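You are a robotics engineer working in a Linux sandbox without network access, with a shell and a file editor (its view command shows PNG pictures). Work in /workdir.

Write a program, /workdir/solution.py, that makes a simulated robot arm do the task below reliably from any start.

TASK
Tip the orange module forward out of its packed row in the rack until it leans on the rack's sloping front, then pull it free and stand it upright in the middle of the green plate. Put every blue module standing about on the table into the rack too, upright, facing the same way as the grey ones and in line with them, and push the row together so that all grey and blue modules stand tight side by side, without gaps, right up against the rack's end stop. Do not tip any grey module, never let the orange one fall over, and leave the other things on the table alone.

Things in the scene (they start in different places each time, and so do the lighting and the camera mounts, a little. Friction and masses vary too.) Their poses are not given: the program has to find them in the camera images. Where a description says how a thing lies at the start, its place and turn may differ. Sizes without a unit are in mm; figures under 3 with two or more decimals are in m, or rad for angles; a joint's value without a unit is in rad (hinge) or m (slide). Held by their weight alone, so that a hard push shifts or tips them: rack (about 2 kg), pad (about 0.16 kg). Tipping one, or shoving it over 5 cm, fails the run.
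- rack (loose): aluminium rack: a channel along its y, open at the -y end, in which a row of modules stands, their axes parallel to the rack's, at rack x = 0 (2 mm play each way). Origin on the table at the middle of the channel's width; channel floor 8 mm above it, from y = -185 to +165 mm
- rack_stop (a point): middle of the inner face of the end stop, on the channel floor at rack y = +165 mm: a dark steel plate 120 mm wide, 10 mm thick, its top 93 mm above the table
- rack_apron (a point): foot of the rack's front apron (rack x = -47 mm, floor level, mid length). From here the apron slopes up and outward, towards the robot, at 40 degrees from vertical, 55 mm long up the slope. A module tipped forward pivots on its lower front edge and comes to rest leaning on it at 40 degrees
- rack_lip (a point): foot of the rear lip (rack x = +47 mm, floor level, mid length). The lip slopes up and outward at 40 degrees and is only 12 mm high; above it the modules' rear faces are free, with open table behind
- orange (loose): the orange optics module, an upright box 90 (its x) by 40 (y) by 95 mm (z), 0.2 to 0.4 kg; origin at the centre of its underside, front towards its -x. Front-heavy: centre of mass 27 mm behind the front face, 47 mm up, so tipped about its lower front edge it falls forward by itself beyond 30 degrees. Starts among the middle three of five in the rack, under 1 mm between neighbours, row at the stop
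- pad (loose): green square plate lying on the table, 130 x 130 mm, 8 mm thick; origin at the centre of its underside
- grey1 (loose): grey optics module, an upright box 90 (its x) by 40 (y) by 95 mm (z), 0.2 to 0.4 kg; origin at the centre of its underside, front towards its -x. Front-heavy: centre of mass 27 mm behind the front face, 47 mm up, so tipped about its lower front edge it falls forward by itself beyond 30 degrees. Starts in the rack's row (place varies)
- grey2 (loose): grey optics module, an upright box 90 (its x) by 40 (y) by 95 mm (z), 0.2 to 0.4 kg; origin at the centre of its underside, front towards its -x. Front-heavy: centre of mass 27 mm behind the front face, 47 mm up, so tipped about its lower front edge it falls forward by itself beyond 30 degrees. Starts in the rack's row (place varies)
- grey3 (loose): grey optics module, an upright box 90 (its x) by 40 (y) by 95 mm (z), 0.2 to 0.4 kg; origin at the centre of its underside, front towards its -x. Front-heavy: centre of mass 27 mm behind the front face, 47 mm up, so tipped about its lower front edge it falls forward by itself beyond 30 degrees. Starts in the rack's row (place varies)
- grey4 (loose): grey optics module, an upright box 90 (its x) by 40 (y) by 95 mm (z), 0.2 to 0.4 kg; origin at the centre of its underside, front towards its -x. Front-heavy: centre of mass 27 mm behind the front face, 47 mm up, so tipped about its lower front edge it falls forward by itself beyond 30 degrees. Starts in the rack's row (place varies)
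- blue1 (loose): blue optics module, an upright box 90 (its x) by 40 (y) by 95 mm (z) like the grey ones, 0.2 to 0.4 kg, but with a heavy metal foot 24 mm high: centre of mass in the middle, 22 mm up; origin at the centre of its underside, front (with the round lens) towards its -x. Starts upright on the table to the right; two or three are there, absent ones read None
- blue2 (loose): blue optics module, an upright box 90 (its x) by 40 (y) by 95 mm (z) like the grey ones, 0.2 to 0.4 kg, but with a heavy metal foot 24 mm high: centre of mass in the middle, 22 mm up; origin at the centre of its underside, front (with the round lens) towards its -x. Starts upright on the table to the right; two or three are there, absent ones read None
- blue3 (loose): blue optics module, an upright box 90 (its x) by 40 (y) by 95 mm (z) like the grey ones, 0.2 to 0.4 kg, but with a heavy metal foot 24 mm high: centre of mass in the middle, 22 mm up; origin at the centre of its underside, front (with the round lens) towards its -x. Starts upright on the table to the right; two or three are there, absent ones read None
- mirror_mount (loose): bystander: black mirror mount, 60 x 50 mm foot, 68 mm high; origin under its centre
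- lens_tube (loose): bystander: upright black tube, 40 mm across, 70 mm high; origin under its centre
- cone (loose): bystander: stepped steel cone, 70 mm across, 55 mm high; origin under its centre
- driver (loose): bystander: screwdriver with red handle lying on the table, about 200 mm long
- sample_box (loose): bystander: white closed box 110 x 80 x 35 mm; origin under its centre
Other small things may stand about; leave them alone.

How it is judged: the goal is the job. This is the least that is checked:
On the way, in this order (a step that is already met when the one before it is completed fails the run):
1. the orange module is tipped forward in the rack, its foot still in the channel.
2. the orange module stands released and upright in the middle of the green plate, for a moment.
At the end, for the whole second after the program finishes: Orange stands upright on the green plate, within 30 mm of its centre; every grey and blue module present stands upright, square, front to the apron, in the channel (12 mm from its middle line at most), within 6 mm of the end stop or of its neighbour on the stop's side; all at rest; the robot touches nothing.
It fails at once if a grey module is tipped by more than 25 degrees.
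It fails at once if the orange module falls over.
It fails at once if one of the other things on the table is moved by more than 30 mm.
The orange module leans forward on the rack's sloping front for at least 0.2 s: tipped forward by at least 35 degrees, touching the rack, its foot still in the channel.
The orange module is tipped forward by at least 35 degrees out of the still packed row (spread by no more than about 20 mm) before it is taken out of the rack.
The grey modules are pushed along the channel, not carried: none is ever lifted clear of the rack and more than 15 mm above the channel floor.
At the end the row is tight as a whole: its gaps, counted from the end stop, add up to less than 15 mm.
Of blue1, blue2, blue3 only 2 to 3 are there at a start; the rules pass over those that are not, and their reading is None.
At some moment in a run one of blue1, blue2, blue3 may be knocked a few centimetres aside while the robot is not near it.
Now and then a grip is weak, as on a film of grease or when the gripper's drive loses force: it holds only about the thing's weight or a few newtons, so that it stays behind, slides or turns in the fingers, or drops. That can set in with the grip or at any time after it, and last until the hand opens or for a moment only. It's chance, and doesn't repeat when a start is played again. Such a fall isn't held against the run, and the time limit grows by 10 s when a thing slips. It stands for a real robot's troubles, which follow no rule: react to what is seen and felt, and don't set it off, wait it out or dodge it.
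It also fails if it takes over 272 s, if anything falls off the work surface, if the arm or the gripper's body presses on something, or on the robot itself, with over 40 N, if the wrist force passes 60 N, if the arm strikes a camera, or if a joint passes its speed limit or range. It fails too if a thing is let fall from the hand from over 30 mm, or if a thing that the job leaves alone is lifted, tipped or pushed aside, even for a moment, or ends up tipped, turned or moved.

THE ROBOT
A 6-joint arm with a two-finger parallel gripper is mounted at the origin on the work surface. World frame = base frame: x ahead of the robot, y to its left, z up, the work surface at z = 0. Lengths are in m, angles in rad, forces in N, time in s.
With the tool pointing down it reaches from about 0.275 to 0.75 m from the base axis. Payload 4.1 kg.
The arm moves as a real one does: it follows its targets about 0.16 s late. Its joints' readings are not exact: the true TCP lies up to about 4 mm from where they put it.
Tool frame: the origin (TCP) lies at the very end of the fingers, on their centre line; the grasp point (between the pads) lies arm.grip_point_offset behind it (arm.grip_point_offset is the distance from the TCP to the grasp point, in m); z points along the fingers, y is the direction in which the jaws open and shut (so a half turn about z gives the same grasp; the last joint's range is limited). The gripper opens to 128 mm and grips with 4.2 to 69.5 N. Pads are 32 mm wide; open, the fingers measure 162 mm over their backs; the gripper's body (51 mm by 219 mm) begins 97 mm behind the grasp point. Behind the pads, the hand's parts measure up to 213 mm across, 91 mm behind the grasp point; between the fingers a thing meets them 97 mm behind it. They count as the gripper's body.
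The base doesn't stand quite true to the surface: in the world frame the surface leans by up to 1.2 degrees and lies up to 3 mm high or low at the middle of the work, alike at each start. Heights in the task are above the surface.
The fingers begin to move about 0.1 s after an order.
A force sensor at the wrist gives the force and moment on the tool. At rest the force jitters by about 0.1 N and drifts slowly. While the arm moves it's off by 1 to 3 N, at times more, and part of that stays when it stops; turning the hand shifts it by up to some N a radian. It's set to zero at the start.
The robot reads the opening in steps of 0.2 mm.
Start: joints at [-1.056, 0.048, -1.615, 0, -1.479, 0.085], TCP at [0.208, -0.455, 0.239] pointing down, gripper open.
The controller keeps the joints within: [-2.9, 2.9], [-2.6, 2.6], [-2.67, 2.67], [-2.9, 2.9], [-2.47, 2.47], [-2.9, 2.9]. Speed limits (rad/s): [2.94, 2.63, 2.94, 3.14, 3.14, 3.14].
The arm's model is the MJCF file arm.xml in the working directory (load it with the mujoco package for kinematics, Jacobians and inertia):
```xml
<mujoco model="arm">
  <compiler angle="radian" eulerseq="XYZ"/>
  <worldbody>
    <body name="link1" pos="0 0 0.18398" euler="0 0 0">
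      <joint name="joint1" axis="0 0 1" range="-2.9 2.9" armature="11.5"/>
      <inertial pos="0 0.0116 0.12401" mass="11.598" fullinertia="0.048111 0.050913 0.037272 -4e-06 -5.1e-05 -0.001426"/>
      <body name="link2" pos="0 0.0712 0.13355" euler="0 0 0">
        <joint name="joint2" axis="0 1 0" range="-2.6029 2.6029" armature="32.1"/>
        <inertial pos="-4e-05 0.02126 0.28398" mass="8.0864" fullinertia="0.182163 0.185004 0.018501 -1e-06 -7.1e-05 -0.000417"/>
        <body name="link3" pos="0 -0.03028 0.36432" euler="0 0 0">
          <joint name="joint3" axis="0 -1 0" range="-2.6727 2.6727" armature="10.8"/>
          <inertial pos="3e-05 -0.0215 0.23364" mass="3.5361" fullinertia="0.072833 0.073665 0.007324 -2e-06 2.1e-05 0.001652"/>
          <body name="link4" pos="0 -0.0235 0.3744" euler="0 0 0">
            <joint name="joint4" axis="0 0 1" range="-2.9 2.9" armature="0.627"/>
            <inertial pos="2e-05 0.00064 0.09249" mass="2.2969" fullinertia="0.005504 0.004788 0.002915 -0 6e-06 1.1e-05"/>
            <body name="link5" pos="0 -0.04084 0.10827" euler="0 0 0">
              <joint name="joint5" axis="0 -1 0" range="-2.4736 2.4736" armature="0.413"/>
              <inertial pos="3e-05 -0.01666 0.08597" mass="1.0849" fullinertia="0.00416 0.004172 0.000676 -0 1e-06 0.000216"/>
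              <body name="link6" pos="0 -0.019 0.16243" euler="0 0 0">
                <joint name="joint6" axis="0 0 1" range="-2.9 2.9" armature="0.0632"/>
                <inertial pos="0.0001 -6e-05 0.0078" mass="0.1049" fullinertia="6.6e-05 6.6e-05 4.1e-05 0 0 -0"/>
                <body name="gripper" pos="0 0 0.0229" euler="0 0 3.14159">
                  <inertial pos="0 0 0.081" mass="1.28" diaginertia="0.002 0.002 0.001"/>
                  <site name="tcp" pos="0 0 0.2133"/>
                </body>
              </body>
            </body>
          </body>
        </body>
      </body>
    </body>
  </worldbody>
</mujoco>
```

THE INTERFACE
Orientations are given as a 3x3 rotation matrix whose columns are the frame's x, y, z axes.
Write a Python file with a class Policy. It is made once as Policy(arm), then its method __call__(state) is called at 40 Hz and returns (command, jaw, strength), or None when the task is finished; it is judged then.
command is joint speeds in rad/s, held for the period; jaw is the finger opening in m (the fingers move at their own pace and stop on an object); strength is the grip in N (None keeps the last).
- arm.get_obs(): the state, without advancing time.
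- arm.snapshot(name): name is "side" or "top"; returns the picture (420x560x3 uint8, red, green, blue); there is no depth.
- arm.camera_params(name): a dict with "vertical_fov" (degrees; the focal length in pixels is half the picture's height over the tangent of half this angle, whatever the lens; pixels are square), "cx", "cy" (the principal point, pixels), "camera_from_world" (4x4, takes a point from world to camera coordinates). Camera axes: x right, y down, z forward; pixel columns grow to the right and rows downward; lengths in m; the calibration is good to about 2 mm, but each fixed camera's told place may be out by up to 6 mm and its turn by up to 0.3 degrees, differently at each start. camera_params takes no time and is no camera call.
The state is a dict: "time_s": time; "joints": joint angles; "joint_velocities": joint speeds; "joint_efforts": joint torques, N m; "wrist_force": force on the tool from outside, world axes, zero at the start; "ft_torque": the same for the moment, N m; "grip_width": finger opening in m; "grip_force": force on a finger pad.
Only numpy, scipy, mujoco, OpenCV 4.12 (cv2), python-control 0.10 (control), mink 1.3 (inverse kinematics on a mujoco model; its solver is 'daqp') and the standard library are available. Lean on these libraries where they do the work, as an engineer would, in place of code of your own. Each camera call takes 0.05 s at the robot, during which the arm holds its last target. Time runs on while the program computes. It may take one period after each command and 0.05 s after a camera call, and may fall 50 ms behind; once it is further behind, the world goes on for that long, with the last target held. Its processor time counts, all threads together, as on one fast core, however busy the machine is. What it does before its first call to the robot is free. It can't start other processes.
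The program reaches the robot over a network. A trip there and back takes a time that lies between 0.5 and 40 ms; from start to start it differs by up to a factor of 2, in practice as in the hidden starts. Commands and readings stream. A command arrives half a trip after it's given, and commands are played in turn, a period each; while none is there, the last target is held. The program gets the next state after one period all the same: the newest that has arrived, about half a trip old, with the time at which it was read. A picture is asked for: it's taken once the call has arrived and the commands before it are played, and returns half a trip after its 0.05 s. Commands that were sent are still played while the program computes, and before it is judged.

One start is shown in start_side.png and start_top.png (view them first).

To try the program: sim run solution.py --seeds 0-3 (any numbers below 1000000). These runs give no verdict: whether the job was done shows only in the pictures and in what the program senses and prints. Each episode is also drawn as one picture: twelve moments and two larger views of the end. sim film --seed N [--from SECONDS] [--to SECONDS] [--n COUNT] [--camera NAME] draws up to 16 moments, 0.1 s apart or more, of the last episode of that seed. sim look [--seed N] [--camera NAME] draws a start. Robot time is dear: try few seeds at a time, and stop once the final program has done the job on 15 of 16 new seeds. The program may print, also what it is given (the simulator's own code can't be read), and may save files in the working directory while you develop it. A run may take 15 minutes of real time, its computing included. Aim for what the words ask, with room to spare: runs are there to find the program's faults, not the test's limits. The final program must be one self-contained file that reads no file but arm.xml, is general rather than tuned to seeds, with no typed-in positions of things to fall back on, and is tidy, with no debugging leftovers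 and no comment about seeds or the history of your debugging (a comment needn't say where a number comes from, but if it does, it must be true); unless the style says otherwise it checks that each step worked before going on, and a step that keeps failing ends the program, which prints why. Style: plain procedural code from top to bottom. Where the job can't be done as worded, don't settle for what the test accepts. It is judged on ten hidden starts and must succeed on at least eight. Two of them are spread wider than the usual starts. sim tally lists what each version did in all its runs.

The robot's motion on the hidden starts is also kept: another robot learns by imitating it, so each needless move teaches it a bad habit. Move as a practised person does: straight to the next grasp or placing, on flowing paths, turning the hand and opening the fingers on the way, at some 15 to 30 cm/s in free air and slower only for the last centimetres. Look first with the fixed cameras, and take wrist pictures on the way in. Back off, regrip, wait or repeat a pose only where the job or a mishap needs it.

```bash
cd /workdir; ls -la; cat arm.xml | head -5; sim --help; nproc
```

View /workdir/start_side.png

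View /workdir/start_top.png

```text
total 668
drwxr-xr-x  3 agent agent   4096 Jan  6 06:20 .
drwxr-xr-x 23 root  root    4096 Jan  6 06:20 ..
-rw-r--r--  1 agent agent   2093 Jan  1  1970 arm.xml
drwxr-xr-x  2 agent agent   4096 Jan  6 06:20 pics
-rw-r--r--  1 agent agent 358537 Jan  1  1970 start_side.png
-rw-r--r--  1 agent agent 307052 Jan  1  1970 start_top.png
<mujoco model="arm">
  <compiler angle="radian" eulerseq="XYZ"/>
  <worldbody>
    <body name="link1" pos="0 0 0.18398" euler="0 0 0">
      <joint name="joint1" axis="0 0 1" range="-2.9 2.9" armature="11.5"/>
usage: sim [-h] {run,look,film,tally} ...

positional arguments:
  {run,look,film,tally}

options:
  -h, --help            show this help message and exit
4
```

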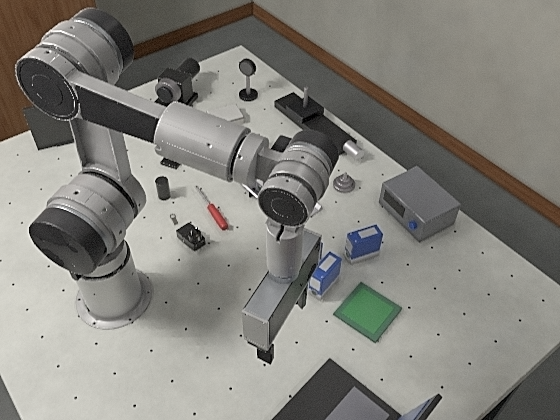

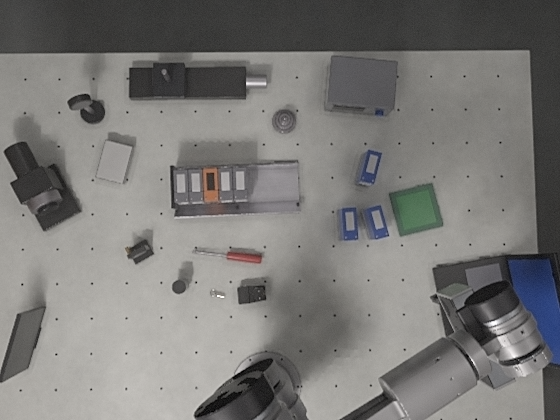

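```bash
cd /workdir; for c in run look film tally; do sim $c --help; done; ls pics; python -c "
import cv2
for n in ['top','side']:
    im=cv2.imread(f'start_{n}.png');
    c=im[130:260,150:460] if n=='top' else im[190:350,280:440]
    cv2.imwrite(f'/tmp/z_{n}.png',cv2.resize(c,None,fx=5,fy=5,interpolation=cv2.INTER_CUBIC))
"
```

View /tmp/z_top.png

View /tmp/z_side.png

```text
usage: sim run [-h] [--seeds SEEDS] [--film] program

positional arguments:
  program

options:
  -h, --help     show this help message and exit
  --seeds SEEDS
  --film
usage: sim look [-h] [--seed SEED] [--camera CAMERA]

options:
  -h, --help       show this help message and exit
  --seed SEED
  --camera CAMERA
usage: sim film [-h] [--seed SEED] [--from START] [--to STOP] [--n N]
                [--camera CAMERA]

options:
  -h, --help       show this help message and exit
  --seed SEED
  --from START
  --to STOP
  --n N
  --camera CAMERA
usage: sim tally [-h] [program]

positional arguments:
  program

options:
  -h, --help  show this help message and exit
```

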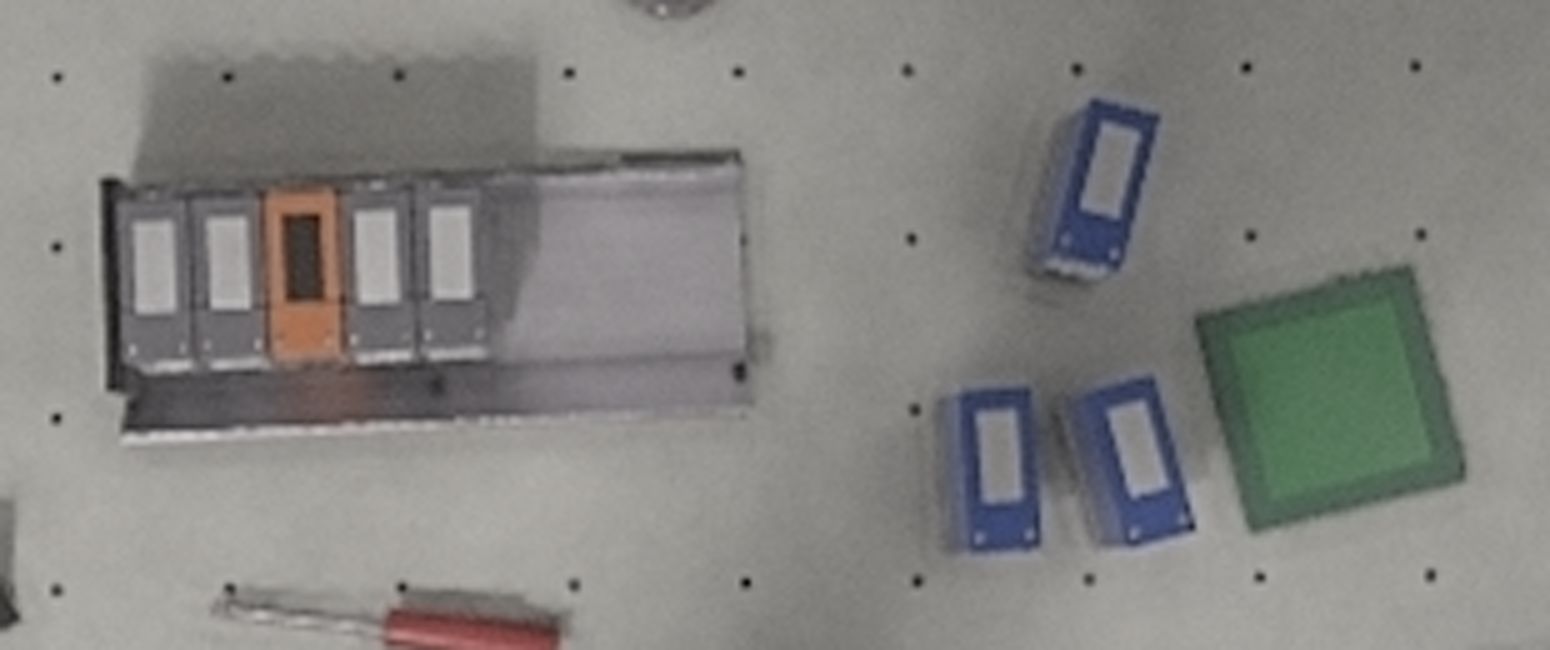

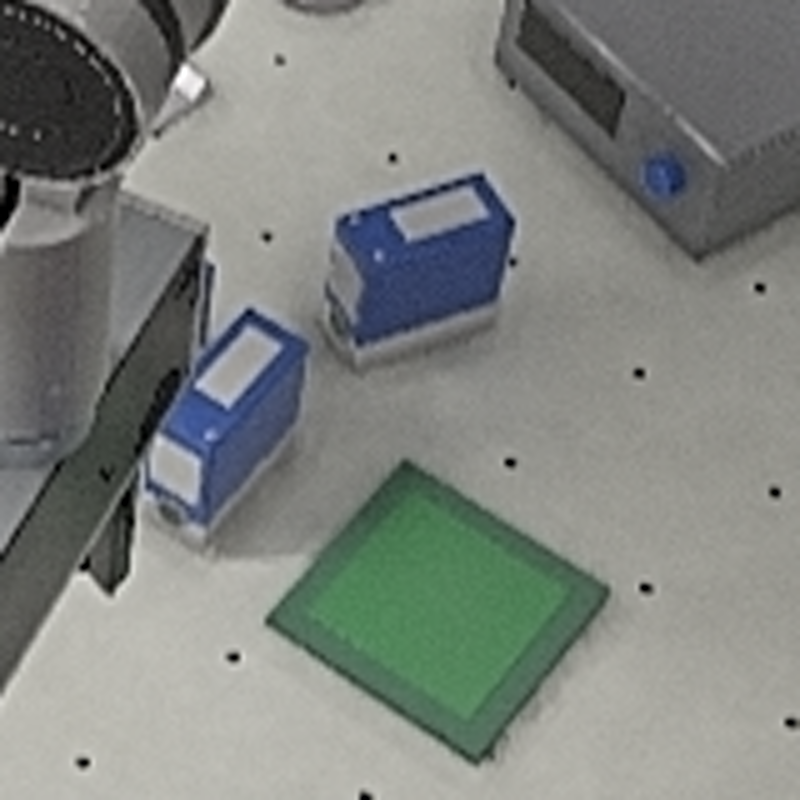

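```bash
cd /workdir; for s in 1 2 3 4 5 6 7 8 9 10 11 12; do sim look --seed $s --camera top; done; sim look --seed 1; ls pics
```

```text
picture: /workdir/pics/look_1.png
picture: /workdir/pics/look_2.png
picture: /workdir/pics/look_3.png
picture: /workdir/pics/look_4.png
picture: /workdir/pics/look_5.png
picture: /workdir/pics/look_6.png
picture: /workdir/pics/look_7.png
picture: /workdir/pics/look_8.png
picture: /workdir/pics/look_9.png
picture: /workdir/pics/look_10.png
picture: /workdir/pics/look_11.png
picture: /workdir/pics/look_12.png
picture: /workdir/pics/look_13.png
look_1.png
look_10.png
look_11.png
look_12.png
look_13.png
look_2.png
look_3.png
look_4.png
look_5.png
look_6.png
look_7.png
look_8.png
look_9.png
```

```bash
cd /workdir; python -c "
import cv2,numpy as np
ims=[cv2.imread(f'pics/look_{i}.png') for i in range(1,13)]
print(ims[0].shape)
cv2.imwrite('/tmp/m.png',np.vstack([np.hstack(ims[i*3:i*3+3]) for i in range(4)]))
"
```

View /tmp/m.png

View /workdir/pics/look_13.png

```text
(420, 560, 3)
```

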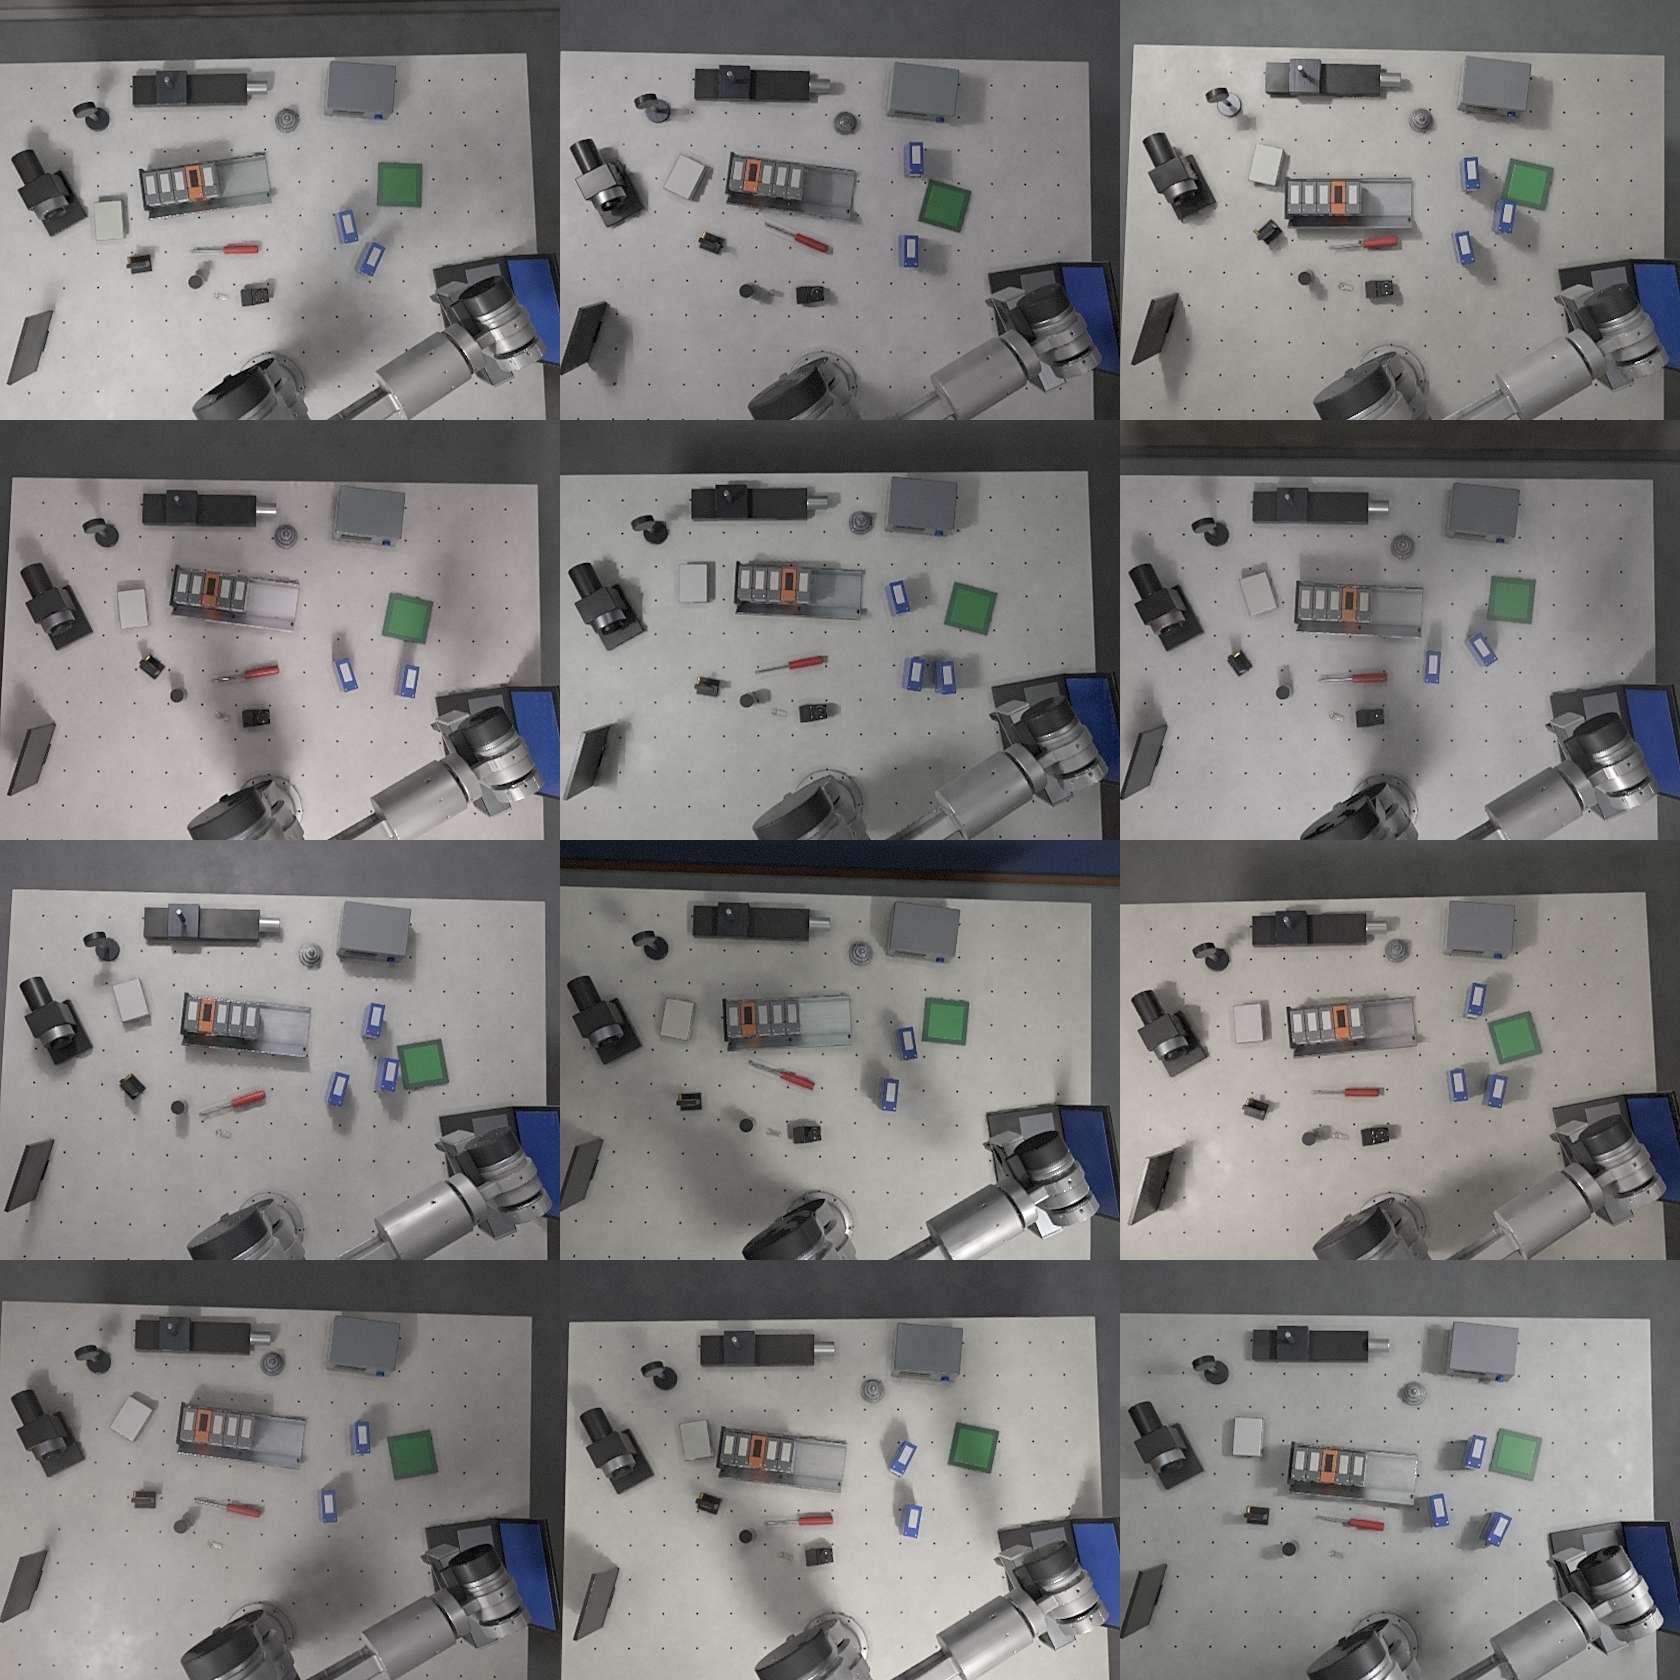

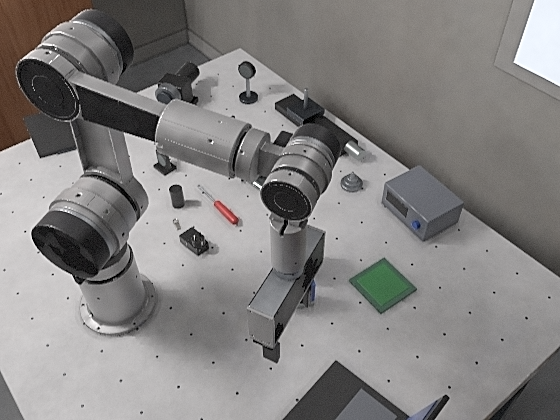

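```bash
cd /workdir; mkdir -p dev data; cat > dev/grab.py <<'E'
import numpy as np, pickle, os, time
class Policy:
    def __init__(s, arm):
        s.arm=arm
    def __call__(s, st):
        a=s.arm
        d={n:(a.snapshot(n),a.camera_params(n)) for n in ('top','side')}
        d['st']=st
        k=len([f for f in os.listdir('data') if f.startswith('g')])
        pickle.dump(d,open(f'data/g{time.time_ns()}.pkl','wb'))
        if k==0: print(a.grip_point_offset,[x for x in dir(a) if x[0]!='_'],st,d['top'][1],d['side'][1])
        return None
E
time sim run dev/grab.py --seeds 0-11; ls data pics; sim look --seed 1 --camera foo
```

```text
seed 0: ran (1.42 s)
  peaks (forces smoothed over 0.04 s; joint_speed as a share of its limit): {'wrist_N': 0.01, 'joint_speed': 0.0}
seed 1: ran (1.42 s)
  peaks (forces smoothed over 0.04 s; joint_speed as a share of its limit): {'wrist_N': 0.01, 'joint_speed': 0.0}
seed 2: ran (1.42 s)
  peaks (forces smoothed over 0.04 s; joint_speed as a share of its limit): {'wrist_N': 0.01, 'joint_speed': 0.0}
  printed:
    0.0115 ['IKError', 'camera_params', 'get_obs', 'grip_point_offset', 'snapshot'] {'time_s': 0.0, 'joints': array([-1.05608952e+00,  4.81896070e-02, -1.61560497e+00,  8.41763541e-05,
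           -1.47895033e+00,  8.49049082e-02]), 'joint_velocities': array([-0.00062214, -0.00078958,  0.00152367,  0.000809  ,  0.00135079,
           -0.00163667]), 'joint_efforts': array([-2.36635494e-01, -3.68173074e+01,  3.02690483e+01, -1.42674947e+00,
            3.73479084e-02, -1.21126935e-02]), 'wrist_force': array([0., 0., 0.]), 'ft_torque': array([-0.00012268,  0.00116104,  0.00087554]), 'grip_force': 0.0, 'grip_width': 0.128384} {'vertical_fov': 40.76879058960826, 'cx': 266.75230700579857, 'cy': 206.04380185915576, 'camera_from_world': array([[ 0.01455126, -0.99981363,  0.01268708, -0.01405376],
           [-0.99737538, -0.01541348, -0.07074446,  0.53090631],
           [ 0.07092683, -0.01162436, -0.99741379,  1.64345264],
           [ 0.        ,  0.        ,  0.        ,  1.        ]])} {'vertical_fov': 40.09707110464865, 'cx': 271.4316669521106, 'cy': 200.10009866284292, 'camera_from_world': array([[ 0.79020604, -0.61277453,  0.00904382, -0.43344054],
           [-0.442717  , -0.58098752, -0.68297523,  0.26139823],
           [ 0.42376417,  0.5356873 , -0.73038554,  1.5372252 ],
           [ 0.        ,  0.        ,  0.        ,  1.        ]])}
seed 3: ran (1.43 s)
  peaks (forces smoothed over 0.04 s; joint_speed as a share of its limit): {'wrist_N': 0.01, 'joint_speed': 0.0}
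seed 4: ran (1.42 s)
  peaks (forces smoothed over 0.04 s; joint_speed as a share of its limit): {'wrist_N': 0.01, 'joint_speed': 0.0}
seed 5: ran (1.43 s)
  peaks (forces smoothed over 0.04 s; joint_speed as a share of its limit): {'wrist_N': 0.01, 'joint_speed': 0.0}
seed 6: ran (1.42 s)
  peaks (forces smoothed over 0.04 s; joint_speed as a share of its limit): {'wrist_N': 0.01, 'joint_speed': 0.0}
seed 7: ran (1.43 s)
  peaks (forces smoothed over 0.04 s; joint_speed as a share of its limit): {'wrist_N': 0.01, 'joint_speed': 0.0}
seed 8: ran (1.42 s)
  peaks (forces smoothed over 0.04 s; joint_speed as a share of its limit): {'wrist_N': 0.01, 'joint_speed': 0.0}
seed 9: ran (1.43 s)
  peaks (forces smoothed over 0.04 s; joint_speed as a share of its limit): {'wrist_N': 0.01, 'joint_speed': 0.0}
seed 10: ran (1.42 s)
  peaks (forces smoothed over 0.04 s; joint_speed as a share of its limit): {'wrist_N': 0.01, 'joint_speed': 0.0}
seed 11: ran (1.42 s)
  peaks (forces smoothed over 0.04 s; joint_speed as a share of its limit): {'wrist_N': 0.01, 'joint_speed': 0.0}
12 run
data:
g1799216632174206966.pkl
g1799216632444817391.pkl
g1799216632505803950.pkl
g1799216633017920619.pkl
g1799216636161582787.pkl
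g1799216636796222775.pkl
g1799216637018829480.pkl
g1799216637812450629.pkl
g1799216639977292667.pkl
g1799216641339918102.pkl
g1799216641545715121.pkl
g1799216641930233177.pkl

pics:
look_1.png
look_10.png
look_11.png
look_12.png
look_13.png
look_2.png
look_3.png
look_4.png
look_5.png
look_6.png
look_7.png
look_8.png
look_9.png

real	0m15.875s
user	0m0.034s
sys	0m0.042s
refused: cameras: side, top
```

```bash
cd /workdir; cat > dev/holes.py <<'E'
import numpy as np, pickle, glob, cv2
from scipy.optimize import least_squares
np.set_printoptions(precision=4,suppress=True,linewidth=150)
def back(P,uv,z,k=0):
    f=210/np.tan(np.radians(P['vertical_fov'])/2);T=np.linalg.inv(P['camera_from_world'])
    n=(uv-[P['cx'],P['cy']])/f; n=n*(1+k*(n**2).sum(1,keepdims=True))
    d=np.c_[n,np.ones(len(n))]@T[:3,:3].T
    return T[:3,3]+d*((z-T[2,3])/d[:,2])[:,None]
def holes(im):
    g=im.astype(np.float32).mean(2); bg=cv2.medianBlur(g.astype(np.uint8),9).astype(np.float32)
    d=(bg-g)/np.maximum(bg,1); n,l,s,c=cv2.connectedComponentsWithStats(((d>.25)&(bg>100)).astype(np.uint8))
    o=[]
    for i in range(1,n):
        x,y=np.round(c[i]).astype(int)
        if s[i,4]<10 and 5<x<554 and 5<y<414:
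            r=g[y-5:y+6,x-5:x+6].copy(); r[3:8,3:8]=np.nan
            if np.nanstd(r)>7: continue
            w=np.clip(d[y-2:y+3,x-2:x+3]-.05,0,1);Y,X=np.mgrid[y-2:y+3,x-2:x+3]
            o.append([(w*X).sum()/w.sum(),(w*Y).sum()/w.sum()])
    return np.array(o)
if __name__=='__main__':
  for f in sorted(glob.glob('data/g*')):
    d=pickle.load(open(f,'rb'))
    for n in ('top','side'):
        im,P=d[n]; uv=holes(im); w=back(P,uv,0)[:,:2]
        c=np.linalg.norm(w-[.45,0],axis=1)<.35
        ph=np.angle(np.exp(2j*np.pi*w[c]/.1).mean(0))/2/np.pi*.1
        G=np.round((w-ph)/.1)*.1
        ok=np.linalg.norm(w-ph-G,axis=1)<.03
        def res(p):
            w=back(P,uv[ok],0,p[0]); 
            for _ in range(2): w=back(P,uv[ok],p[4]+p[5]*(w[:,0]-.45)+p[6]*w[:,1],p[0])
            g=G[ok]-[.45,0]
            return (w[:,:2]-G[ok]-p[1:3]-p[3]*np.c_[-g[:,1],g[:,0]]).ravel()
        r=least_squares(res,np.r_[0,ph,0,0,0,0],loss='soft_l1',f_scale=.001)
        print(n,np.linalg.inv(P['camera_from_world'])[:3,3],round(P['vertical_fov'],1),ok.sum(),r.x,'%.4f'%np.median(abs(r.fun)))
E
python dev/holes.py | sort -s -k1,1
```

```text
side [-0.1932 -0.9372  1.3052] 40.1 58 [-0.0002  0.0072  0.0068  0.0024  0.0009  0.0092  0.0075] 0.0002
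side [-0.2093 -0.9314  1.2697] 40.1 60 [ 0.0012  0.003  -0.003  -0.0014 -0.0065  0.0049  0.0001] 0.0002
side [-0.1894 -0.941   1.2835] 40.1 64 [ 0.0003  0.0005 -0.0029 -0.0014 -0.0071  0.0024  0.005 ] 0.0001
side [-0.1889 -0.9553  1.269 ] 40.1 57 [-0.0011 -0.0038  0.0015 -0.0001 -0.0052  0.0002  0.0081] 0.0001
side [-0.2064 -0.9444  1.2888] 40.1 58 [-0.0001 -0.0013  0.0018  0.0015  0.0022  0.0058  0.0083] 0.0002
side [-0.1738 -0.9682  1.2979] 40.1 66 [ 0.0008 -0.0049  0.0019  0.0027 -0.0033  0.0021  0.0084] 0.0001
side [-0.1888 -0.9548  1.2822] 40.1 60 [ 0.0001  0.0051  0.0021 -0.0018  0.0008  0.0085  0.0049] 0.0001
side [-0.2074 -0.9596  1.2893] 40.1 63 [-0.0015 -0.0042  0.0042  0.0035 -0.0014  0.0047  0.0055] 0.0002
side [-0.1744 -0.9538  1.3076] 40.1 65 [-0.001  -0.0016 -0.008  -0.001  -0.0054  0.0023  0.003 ] 0.0001
side [-0.1759 -0.9389  1.2918] 40.1 58 [-0.0008 -0.0063  0.0089  0.0045 -0.0048  0.0022  0.01  ] 0.0001
side [-0.172  -0.9366  1.3081] 40.1 58 [ 0.0007 -0.0032  0.0085  0.0008  0.0009  0.0018  0.0096] 0.0002
side [-0.1823 -0.9576  1.3115] 40.1 67 [-0.      0.      0.0013  0.0032  0.003   0.0038  0.0069] 0.0002
top [0.4132 0.0132 1.6769] 40.8 88 [-0.0003  0.0079  0.0014 -0.0002  0.0014  0.0079  0.0063] 0.0001
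top [ 0.4262 -0.0036  1.6778] 40.8 92 [-0.0003  0.0006 -0.0051 -0.0001  0.0011  0.004   0.0022] 0.0002
top [ 0.4017 -0.0037  1.6715] 40.8 89 [ 0.0006 -0.0046  0.0117  0.0008 -0.004   0.003   0.011 ] 0.0002
top [ 0.4194 -0.0141  1.6504] 40.8 86 [-0.0011  0.0045  0.0025 -0.0034 -0.0001  0.004   0.0075] 0.0002
top [0.4117 0.0082 1.6627] 40.8 87 [-0.001  -0.0006  0.0013 -0.0043 -0.0045  0.005   0.0062] 0.0002
top [ 0.4028 -0.0168  1.6748] 40.8 87 [ 0.0009 -0.0045  0.0006 -0.0051 -0.0053  0.0025  0.0055] 0.0001
top [ 0.4389 -0.0178  1.665 ] 40.8 92 [ 0.0003 -0.0014 -0.0044  0.0034 -0.0004  0.0054  0.0015] 0.0001
top [ 0.3986 -0.013   1.6554] 40.8 88 [ 0.0002  0.0005 -0.0023  0.0029 -0.0027  0.0084  0.0049] 0.0002
top [0.4337 0.0048 1.6676] 40.8 91 [ 0.0005  0.0007 -0.0021 -0.0027  0.0004  0.0046  0.0061] 0.0001
top [ 0.4121 -0.0044  1.6762] 40.8 87 [-0.0004  0.0075  0.0026 -0.0027 -0.0016  0.0053  0.0053] 0.0002
top [ 0.4385 -0.0135  1.6819] 40.8 89 [ 0.0008 -0.0002  0.0019 -0.0034 -0.0026  0.0033  0.01  ] 0.0001
top [ 0.4087 -0.0119  1.682 ] 40.8 85 [ 0.0005 -0.0079 -0.0009  0.0019 -0.0007  0.0016  0.0048] 0.0002
```

```bash
cd /workdir; cat > dev/probe.py <<'E'
import numpy as np, pickle, time, mujoco
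from scipy.spatial.transform import Rotation as Rot
M=mujoco.MjModel.from_xml_path('arm.xml'); D=mujoco.MjData(M); DT=.025
def fk(q):
    D.qpos[:]=q; mujoco.mj_kinematics(M,D); return D.site_xpos[0].copy(),D.site_xmat[0].reshape(3,3).copy()
def ik(q,p,R):
    q=q.copy();J=np.zeros((6,6))
    for _ in range(4):
        p0,R0=fk(q); mujoco.mj_comPos(M,D); mujoco.mj_jacSite(M,D,J[:3],J[3:],0)
        q+=np.linalg.solve(J,np.r_[p-p0,Rot.from_matrix(R@R0.T).as_rotvec()])
    return q
def ori(yaw,tilt):
    return (Rot.from_euler('z',yaw)*Rot.from_euler('y',-tilt)).as_matrix()@np.diag([-1.,1,-1])
class Policy:
    def __init__(s,arm): s.arm=arm; s.g=None; s.log=[]; s.pics=[]; s.jaw=.128
    def __call__(s,st):
        s.st=st
        if s.g is None: s.q=st['joints'].copy(); s.g=s.run(); print(fk(s.q))
        s.log.append((st,s.q.copy(),s.jaw))
        try: q=next(s.g)
        except StopIteration:
            pickle.dump((s.log,s.pics),open('data/probe.pkl','wb')); return None
        v=(q-s.q)/DT; s.q=q
        return v,s.jaw,30
    def mv(s,p,R,T):
        p0,R0=fk(s.q); rv=Rot.from_matrix(R@R0.T).as_rotvec(); n=int(T/DT)
        for i in range(1,n+1):
            t=i/n;u=t**3*(10-15*t+6*t*t)
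            yield ik(s.q,p0+(np.array(p)-p0)*u,Rot.from_rotvec(rv*u).as_matrix()@R0)
    def wait(s,T):
        for _ in range(int(T/DT)): yield s.q
    def pic(s):
        yield from s.wait(.6)
        s.pics.append(({n:(s.arm.snapshot(n),s.arm.camera_params(n)) for n in ('top','side')},s.st))
    def run(s):
        yield from s.pic()
        s.jaw=0
        yield from s.mv([.57,.12,.16],ori(0,.5),3); yield from s.pic()
        yield from s.mv([.57,.12,.16],ori(0,.0),1.2); yield from s.pic()
        yield from s.mv([.57,.12,.16],ori(0,.5)@Rot.from_euler('z',np.pi/2).as_matrix(),1.8); yield from s.pic()
        s.jaw=.08
        yield from s.mv([.45,.12,.18],ori(0,.35),1.8); yield from s.pic()
        yield from s.mv([.15,-.33,.25],ori(-.9,.0),2.5); yield from s.pic()
        s.jaw=0
        yield from s.mv([.15,-.33,.02],ori(-.9,.0),1.5); yield from s.pic()
        p,R=fk(s.q); f0=s.st['wrist_force'][2]
        while s.st['wrist_force'][2]-f0<3 and p[2]>-.015:
            p[2]-=.008*DT; yield ik(s.q,p,R)
        yield from s.wait(.6)
        yield from s.mv([.15,-.33,.05],R,.6); yield from s.wait(.5)
E
sim run dev/probe.py --seeds 0; cat > dev/v.py <<'E'
import pickle,cv2,numpy as np,sys
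sys.path.insert(0,'dev')
from probe import *
log,pics=pickle.load(open('data/probe.pkl','rb'))
def proj(P,X):
    f=210/np.tan(np.radians(P['vertical_fov'])/2);c=P['camera_from_world']@np.r_[X,1];return c[:2]/c[2]*f+[P['cx'],P['cy']]
rows=[]
for n in ('top','side'):
    r=[]
    for d,st in pics[1:]:
        im,P=d[n];u=proj(P,fk(st['joints'])[0]);c=cv2.getRectSubPix(im,(100,100),tuple(u.astype(int).astype(float)))
        c=cv2.resize(c,None,fx=5,fy=5,interpolation=cv2.INTER_CUBIC);cv2.circle(c,tuple(((u%1+50)*5).astype(int)),2,(255,0,0),-1);r.append(c)
    rows+= [np.hstack(r[:3]),np.hstack(r[3:])]
cv2.imwrite('/tmp/m.png',np.vstack(rows)[...,::-1])
np.set_printoptions(precision=4,suppress=True,linewidth=150)
for st,q,j in log[20:70:2]+log[-75:-25]: print('%.3f'%st['time_s'],fk(q)[0],fk(st['joints'])[0],st['wrist_force'],st['grip_width'],st['grip_force'])
E
python dev/v.py
```

View /tmp/m.png

```text
seed 0: ran (22.78 s)
  peaks (forces smoothed over 0.04 s; joint_speed as a share of its limit): {'wrist_N': 41.12, 'joint_speed': 0.75}
  printed:
    (array([ 0.20809737, -0.45406437,  0.23797274]), array([[ 4.16689661e-01, -9.09048671e-01, -4.89147616e-04],
           [-9.09048081e-01, -4.16689948e-01,  1.03592607e-03],
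           [-1.14553011e-03,  1.29990184e-05, -9.99999344e-01]]))
seed 0 drawn, picture: /workdir/pics/film_13_0.png
1 run
0.492 [ 0.2081 -0.4541  0.238 ] [ 0.2081 -0.4541  0.238 ] [-0.045   0.0572 -0.0702] 0.127912 0.0
0.542 [ 0.2081 -0.4541  0.238 ] [ 0.2081 -0.4541  0.238 ] [-0.0192  0.0163  0.006 ] 0.127912 0.0
0.717 [ 0.2081 -0.4541  0.238 ] [ 0.2081 -0.4541  0.238 ] [-0.0018  0.0254  0.0503] 0.127912 0.0
0.767 [ 0.2082 -0.454   0.238 ] [ 0.2081 -0.4541  0.238 ] [-0.058  -0.0447 -0.0264] 0.127912 0.0
0.817 [ 0.2083 -0.4537  0.2379] [ 0.2081 -0.4541  0.238 ] [-0.0362 -0.1549 -0.0285] 0.12767599999999998 0.0
0.867 [ 0.2088 -0.453   0.2378] [ 0.2081 -0.4541  0.238 ] [-0.0094 -0.0331 -0.1431] 0.122248 0.0
0.917 [ 0.2095 -0.4519  0.2377] [ 0.2081 -0.4541  0.238 ] [ 0.0108 -0.0076 -0.1584] 0.11327999999999999 0.0
0.967 [ 0.2105 -0.4502  0.2375] [ 0.2082 -0.454   0.2381] [-0.2298 -0.3423 -0.1229] 0.103368 0.0
1.017 [ 0.212  -0.4479  0.2371] [ 0.2086 -0.4537  0.2382] [-0.0037 -0.2483 -0.1049] 0.092984 0.0
1.067 [ 0.2139 -0.4448  0.2367] [ 0.2094 -0.4528  0.2382] [-0.252  0.068  0.093] 0.08236399999999999 0.0
1.117 [ 0.2163 -0.441   0.2362] [ 0.2106 -0.4512  0.2379] [-0.5729 -0.0165 -0.1078] 0.071744 0.0
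1.167 [ 0.2193 -0.4363  0.2356] [ 0.2121 -0.4488  0.2376] [-0.1729 -0.382  -0.2748] 0.06136 0.0
1.217 [ 0.2228 -0.4308  0.2348] [ 0.214  -0.4457  0.2371] [ 0.3138 -0.1827 -0.467 ] 0.05074 0.0
1.267 [ 0.2268 -0.4244  0.2339] [ 0.2163 -0.4419  0.2365] [-0.5274 -0.2362  0.0052] 0.040119999999999996 0.0
1.317 [ 0.2314 -0.417   0.2329] [ 0.2192 -0.4374  0.2359] [-1.1095 -0.309  -0.426 ] 0.0295 0.0
1.367 [ 0.2367 -0.4088  0.2318] [ 0.2226 -0.4321  0.2352] [-0.4712  0.8148 -0.5288] 0.01888 0.0
1.417 [ 0.2425 -0.3996  0.2306] [ 0.2265 -0.426   0.2343] [-0.6861 -0.4074 -0.7046] 0.008496 0.0
1.467 [ 0.2488 -0.3895  0.2292] [ 0.2311 -0.4189  0.2334] [-0.1914 -0.5229 -0.1913] 0.002832 0.0
1.517 [ 0.2557 -0.3785  0.2277] [ 0.2362 -0.411   0.2323] [ 0.1324  0.2729 -0.0743] 0.000944 0.0
1.567 [ 0.2632 -0.3667  0.2261] [ 0.2418 -0.4021  0.2311] [-0.7756 -0.4955  0.0554] 0.000472 0.0
1.617 [ 0.2712 -0.354   0.2244] [ 0.2479 -0.3921  0.2297] [-0.3521  0.098   0.7294] 0.000472 0.0
1.667 [ 0.2796 -0.3406  0.2226] [ 0.2545 -0.3812  0.2283] [ 0.3316 -0.9547  0.2828] 0.000472 0.0
1.717 [ 0.2886 -0.3264  0.2206] [ 0.2619 -0.3697  0.2267] [ 0.4301  0.7337 -0.1132] 0.000472 0.0
1.767 [ 0.2979 -0.3116  0.2186] [ 0.2698 -0.3574  0.225 ] [-0.3475  0.9114 -0.6976] 0.000472 0.0
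1.817 [ 0.3077 -0.2961  0.2165] [ 0.2781 -0.3444  0.2232] [-0.2213 -0.1714 -0.6595] 0.000472 0.0
19.617 [ 0.15   -0.33   -0.0036] [ 0.1503 -0.3307 -0.0019] [0.623  0.1774 0.1133] 0.000472 0.0
19.642 [ 0.15   -0.33   -0.0038] [ 0.1503 -0.3307 -0.0021] [0.4323 0.3401 0.2348] 0.000472 0.0
19.667 [ 0.15  -0.33  -0.004] [ 0.1503 -0.3307 -0.0023] [0.3037 0.2731 0.0625] 0.000472 0.0
19.692 [ 0.15   -0.33   -0.0042] [ 0.1503 -0.3307 -0.0025] [ 0.4323 -0.0661  0.1394] 0.000472 0.0
19.717 [ 0.15   -0.33   -0.0044] [ 0.1503 -0.3307 -0.0027] [ 0.2374 -0.0392  0.347 ] 0.000472 0.0
19.742 [ 0.15   -0.33   -0.0046] [ 0.1503 -0.3307 -0.0029] [ 0.2051 -0.0437  0.2517] 0.000472 0.0
19.767 [ 0.15   -0.33   -0.0048] [ 0.1503 -0.3307 -0.0031] [ 0.4485 -0.0582  0.2287] 0.000472 0.0
19.792 [ 0.15  -0.33  -0.005] [ 0.1503 -0.3307 -0.0033] [0.2275 0.0285 0.1942] 0.000472 0.0207149392927182
19.817 [ 0.15   -0.33   -0.0052] [ 0.1503 -0.3307 -0.0034] [-0.4577  3.2754 18.2406] 0.000472 8.8820524999025
19.842 [ 0.15   -0.33   -0.0052] [ 0.1503 -0.3307 -0.0034] [-0.2876  5.4132 32.2395] 0.000472 16.191626864384716
19.867 [ 0.15   -0.33   -0.0052] [ 0.1503 -0.3307 -0.0034] [-1.1053  6.7862 34.8285] 0.000472 17.32437221810528
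19.892 [ 0.15   -0.33   -0.0052] [ 0.1503 -0.3307 -0.0034] [-1.7812  7.6768 32.6056] 0.000472 16.187764863361735
19.917 [ 0.15   -0.33   -0.0052] [ 0.1503 -0.3307 -0.0034] [-2.0901  8.2648 32.9075] 0.000472 16.35801750325868
19.942 [ 0.15   -0.33   -0.0052] [ 0.1503 -0.3307 -0.0034] [-2.2311  8.9877 36.3685] 0.000472 18.118741517979355
19.967 [ 0.15   -0.33   -0.0052] [ 0.1503 -0.3307 -0.0034] [-2.1156  9.3938 39.9807] 0.000472 19.85279567909125
19.992 [ 0.15   -0.33   -0.0052] [ 0.1503 -0.3307 -0.0034] [-2.2232  9.8751 40.9169] 0.000472 20.35952008898896
20.017 [ 0.15   -0.33   -0.0052] [ 0.1503 -0.3307 -0.0034] [-2.5296 10.0842 40.1789] 0.000472 20.015130557533716
20.042 [ 0.15   -0.33   -0.0052] [ 0.1503 -0.3307 -0.0034] [-2.6896 10.1792 39.8798] 0.000472 19.7847969328023
20.067 [ 0.15   -0.33   -0.0052] [ 0.1503 -0.3307 -0.0034] [-2.576  10.128  39.8328] 0.000472 19.821846603430156
20.092 [ 0.15   -0.33   -0.0052] [ 0.1503 -0.3307 -0.0034] [-2.6578 10.1899 39.8876] 0.000472 19.830692255679033
20.117 [ 0.15   -0.33   -0.0052] [ 0.1503 -0.3307 -0.0034] [-2.7858 10.2123 39.9488] 0.000472 19.82807969913081
20.142 [ 0.15   -0.33   -0.0052] [ 0.1503 -0.3307 -0.0034] [-2.7497 10.0685 39.9155] 0.000472 19.82935322564385
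20.167 [ 0.15   -0.33   -0.0052] [ 0.1503 -0.3307 -0.0034] [-2.7048 10.2092 39.9132] 0.000472 19.83544895268912
20.192 [ 0.15   -0.33   -0.0052] [ 0.1503 -0.3307 -0.0034] [-2.5722 10.1648 39.9034] 0.000472 19.830980579520308
20.217 [ 0.15   -0.33   -0.0052] [ 0.1503 -0.3307 -0.0034] [-2.6794 10.1788 39.9   ] 0.000472 19.831555264026747
20.242 [ 0.15   -0.33   -0.0052] [ 0.1503 -0.3307 -0.0034] [-2.6629 10.2134 39.9677] 0.000472 19.830863029256072
20.267 [ 0.15   -0.33   -0.0052] [ 0.1503 -0.3307 -0.0034] [-2.6303 10.2942 39.8496] 0.000472 19.8329146818621
20.292 [ 0.15   -0.33   -0.0052] [ 0.1503 -0.3307 -0.0034] [-2.625  10.1417 39.8552] 0.000472 19.8274212472299
20.317 [ 0.15   -0.33   -0.0052] [ 0.1503 -0.3307 -0.0034] [-2.6363 10.1358 39.9826] 0.000472 19.834162123758265
20.342 [ 0.15   -0.33   -0.0052] [ 0.1503 -0.3307 -0.0034] [-2.5666 10.1001 39.9634] 0.000472 19.82968705363764
20.367 [ 0.15   -0.33   -0.0052] [ 0.1503 -0.3307 -0.0034] [-2.6868 10.1466 40.0084] 0.000472 19.837599763834838
20.392 [ 0.15   -0.33   -0.0052] [ 0.1503 -0.3307 -0.0034] [-2.6434 10.1249 39.9523] 0.000472 19.825309867452365
20.417 [ 0.15   -0.33   -0.0052] [ 0.1503 -0.3307 -0.0034] [-2.6817 10.1752 39.9209] 0.000472 19.830237642067914
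20.442 [ 0.15   -0.33   -0.0049] [ 0.1503 -0.3307 -0.0034] [-2.5543 10.2763 39.8789] 0.000472 19.834086966302987
20.467 [ 0.15   -0.33   -0.0042] [ 0.1503 -0.3307 -0.0034] [-2.6763 10.0894 39.852 ] 0.000472 19.82995742614354
20.492 [ 0.15  -0.33  -0.003] [ 0.1503 -0.3307 -0.0034] [-2.7387 10.1708 39.7836] 0.000472 19.830012025738874
20.517 [ 0.15   -0.33   -0.0012] [ 0.1503 -0.3307 -0.0034] [-2.4737  9.6871 39.2545] 0.000472 19.507601721783203
20.542 [ 0.15   -0.33    0.0012] [ 0.1503 -0.3307 -0.0034] [-1.6898  7.9797 35.4864] 0.000472 17.604806203961516
20.567 [ 0.15   -0.33    0.0041] [ 0.1503 -0.3307 -0.0034] [-0.8562  4.8734 23.0764] 0.000472 11.511306421003802
20.592 [ 0.15   -0.33    0.0076] [ 0.1503 -0.3307 -0.0033] [0.5806 0.3718 3.2376] 0.000472 1.7204490480219903
20.617 [ 0.15   -0.33    0.0115] [ 0.1503 -0.3306 -0.003 ] [ 0.9136 -0.5669 -0.8332] 0.000472 0.0
20.642 [ 0.15   -0.33    0.0157] [ 0.15   -0.3301 -0.0025] [ 1.0482 -1.1595 -1.03  ] 0.000472 0.0
20.667 [ 0.15   -0.33    0.0202] [ 0.1495 -0.3293 -0.0015] [ 0.6395 -0.1842 -1.6837] 0.000472 0.0
20.692 [ 0.15   -0.33    0.0246] [ 0.1489 -0.3283 -0.0001] [ 0.7991  0.1144 -1.7809] 0.000472 0.0
20.717 [ 0.15   -0.33    0.0291] [ 0.1484 -0.3275  0.002 ] [ 0.0217  0.0495 -2.191 ] 0.000472 0.0
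20.742 [ 0.15   -0.33    0.0333] [ 0.1481 -0.327   0.0047] [-0.7734  0.2317 -2.2457] 0.000472 0.0
20.767 [ 0.15   -0.33    0.0372] [ 0.148  -0.3268  0.0079] [-0.6028  0.4691 -1.7888] 0.000472 0.0
20.792 [ 0.15   -0.33    0.0407] [ 0.1481 -0.327   0.0117] [-0.0784 -0.2906 -0.9524] 0.000472 0.0
20.817 [ 0.15   -0.33    0.0436] [ 0.1483 -0.3274  0.0159] [-0.2322 -0.1055 -1.0901] 0.000472 0.0
20.842 [ 0.15  -0.33   0.046] [ 0.1487 -0.328   0.0203] [ 0.0938  0.0966 -0.3033] 0.000472 0.0
```

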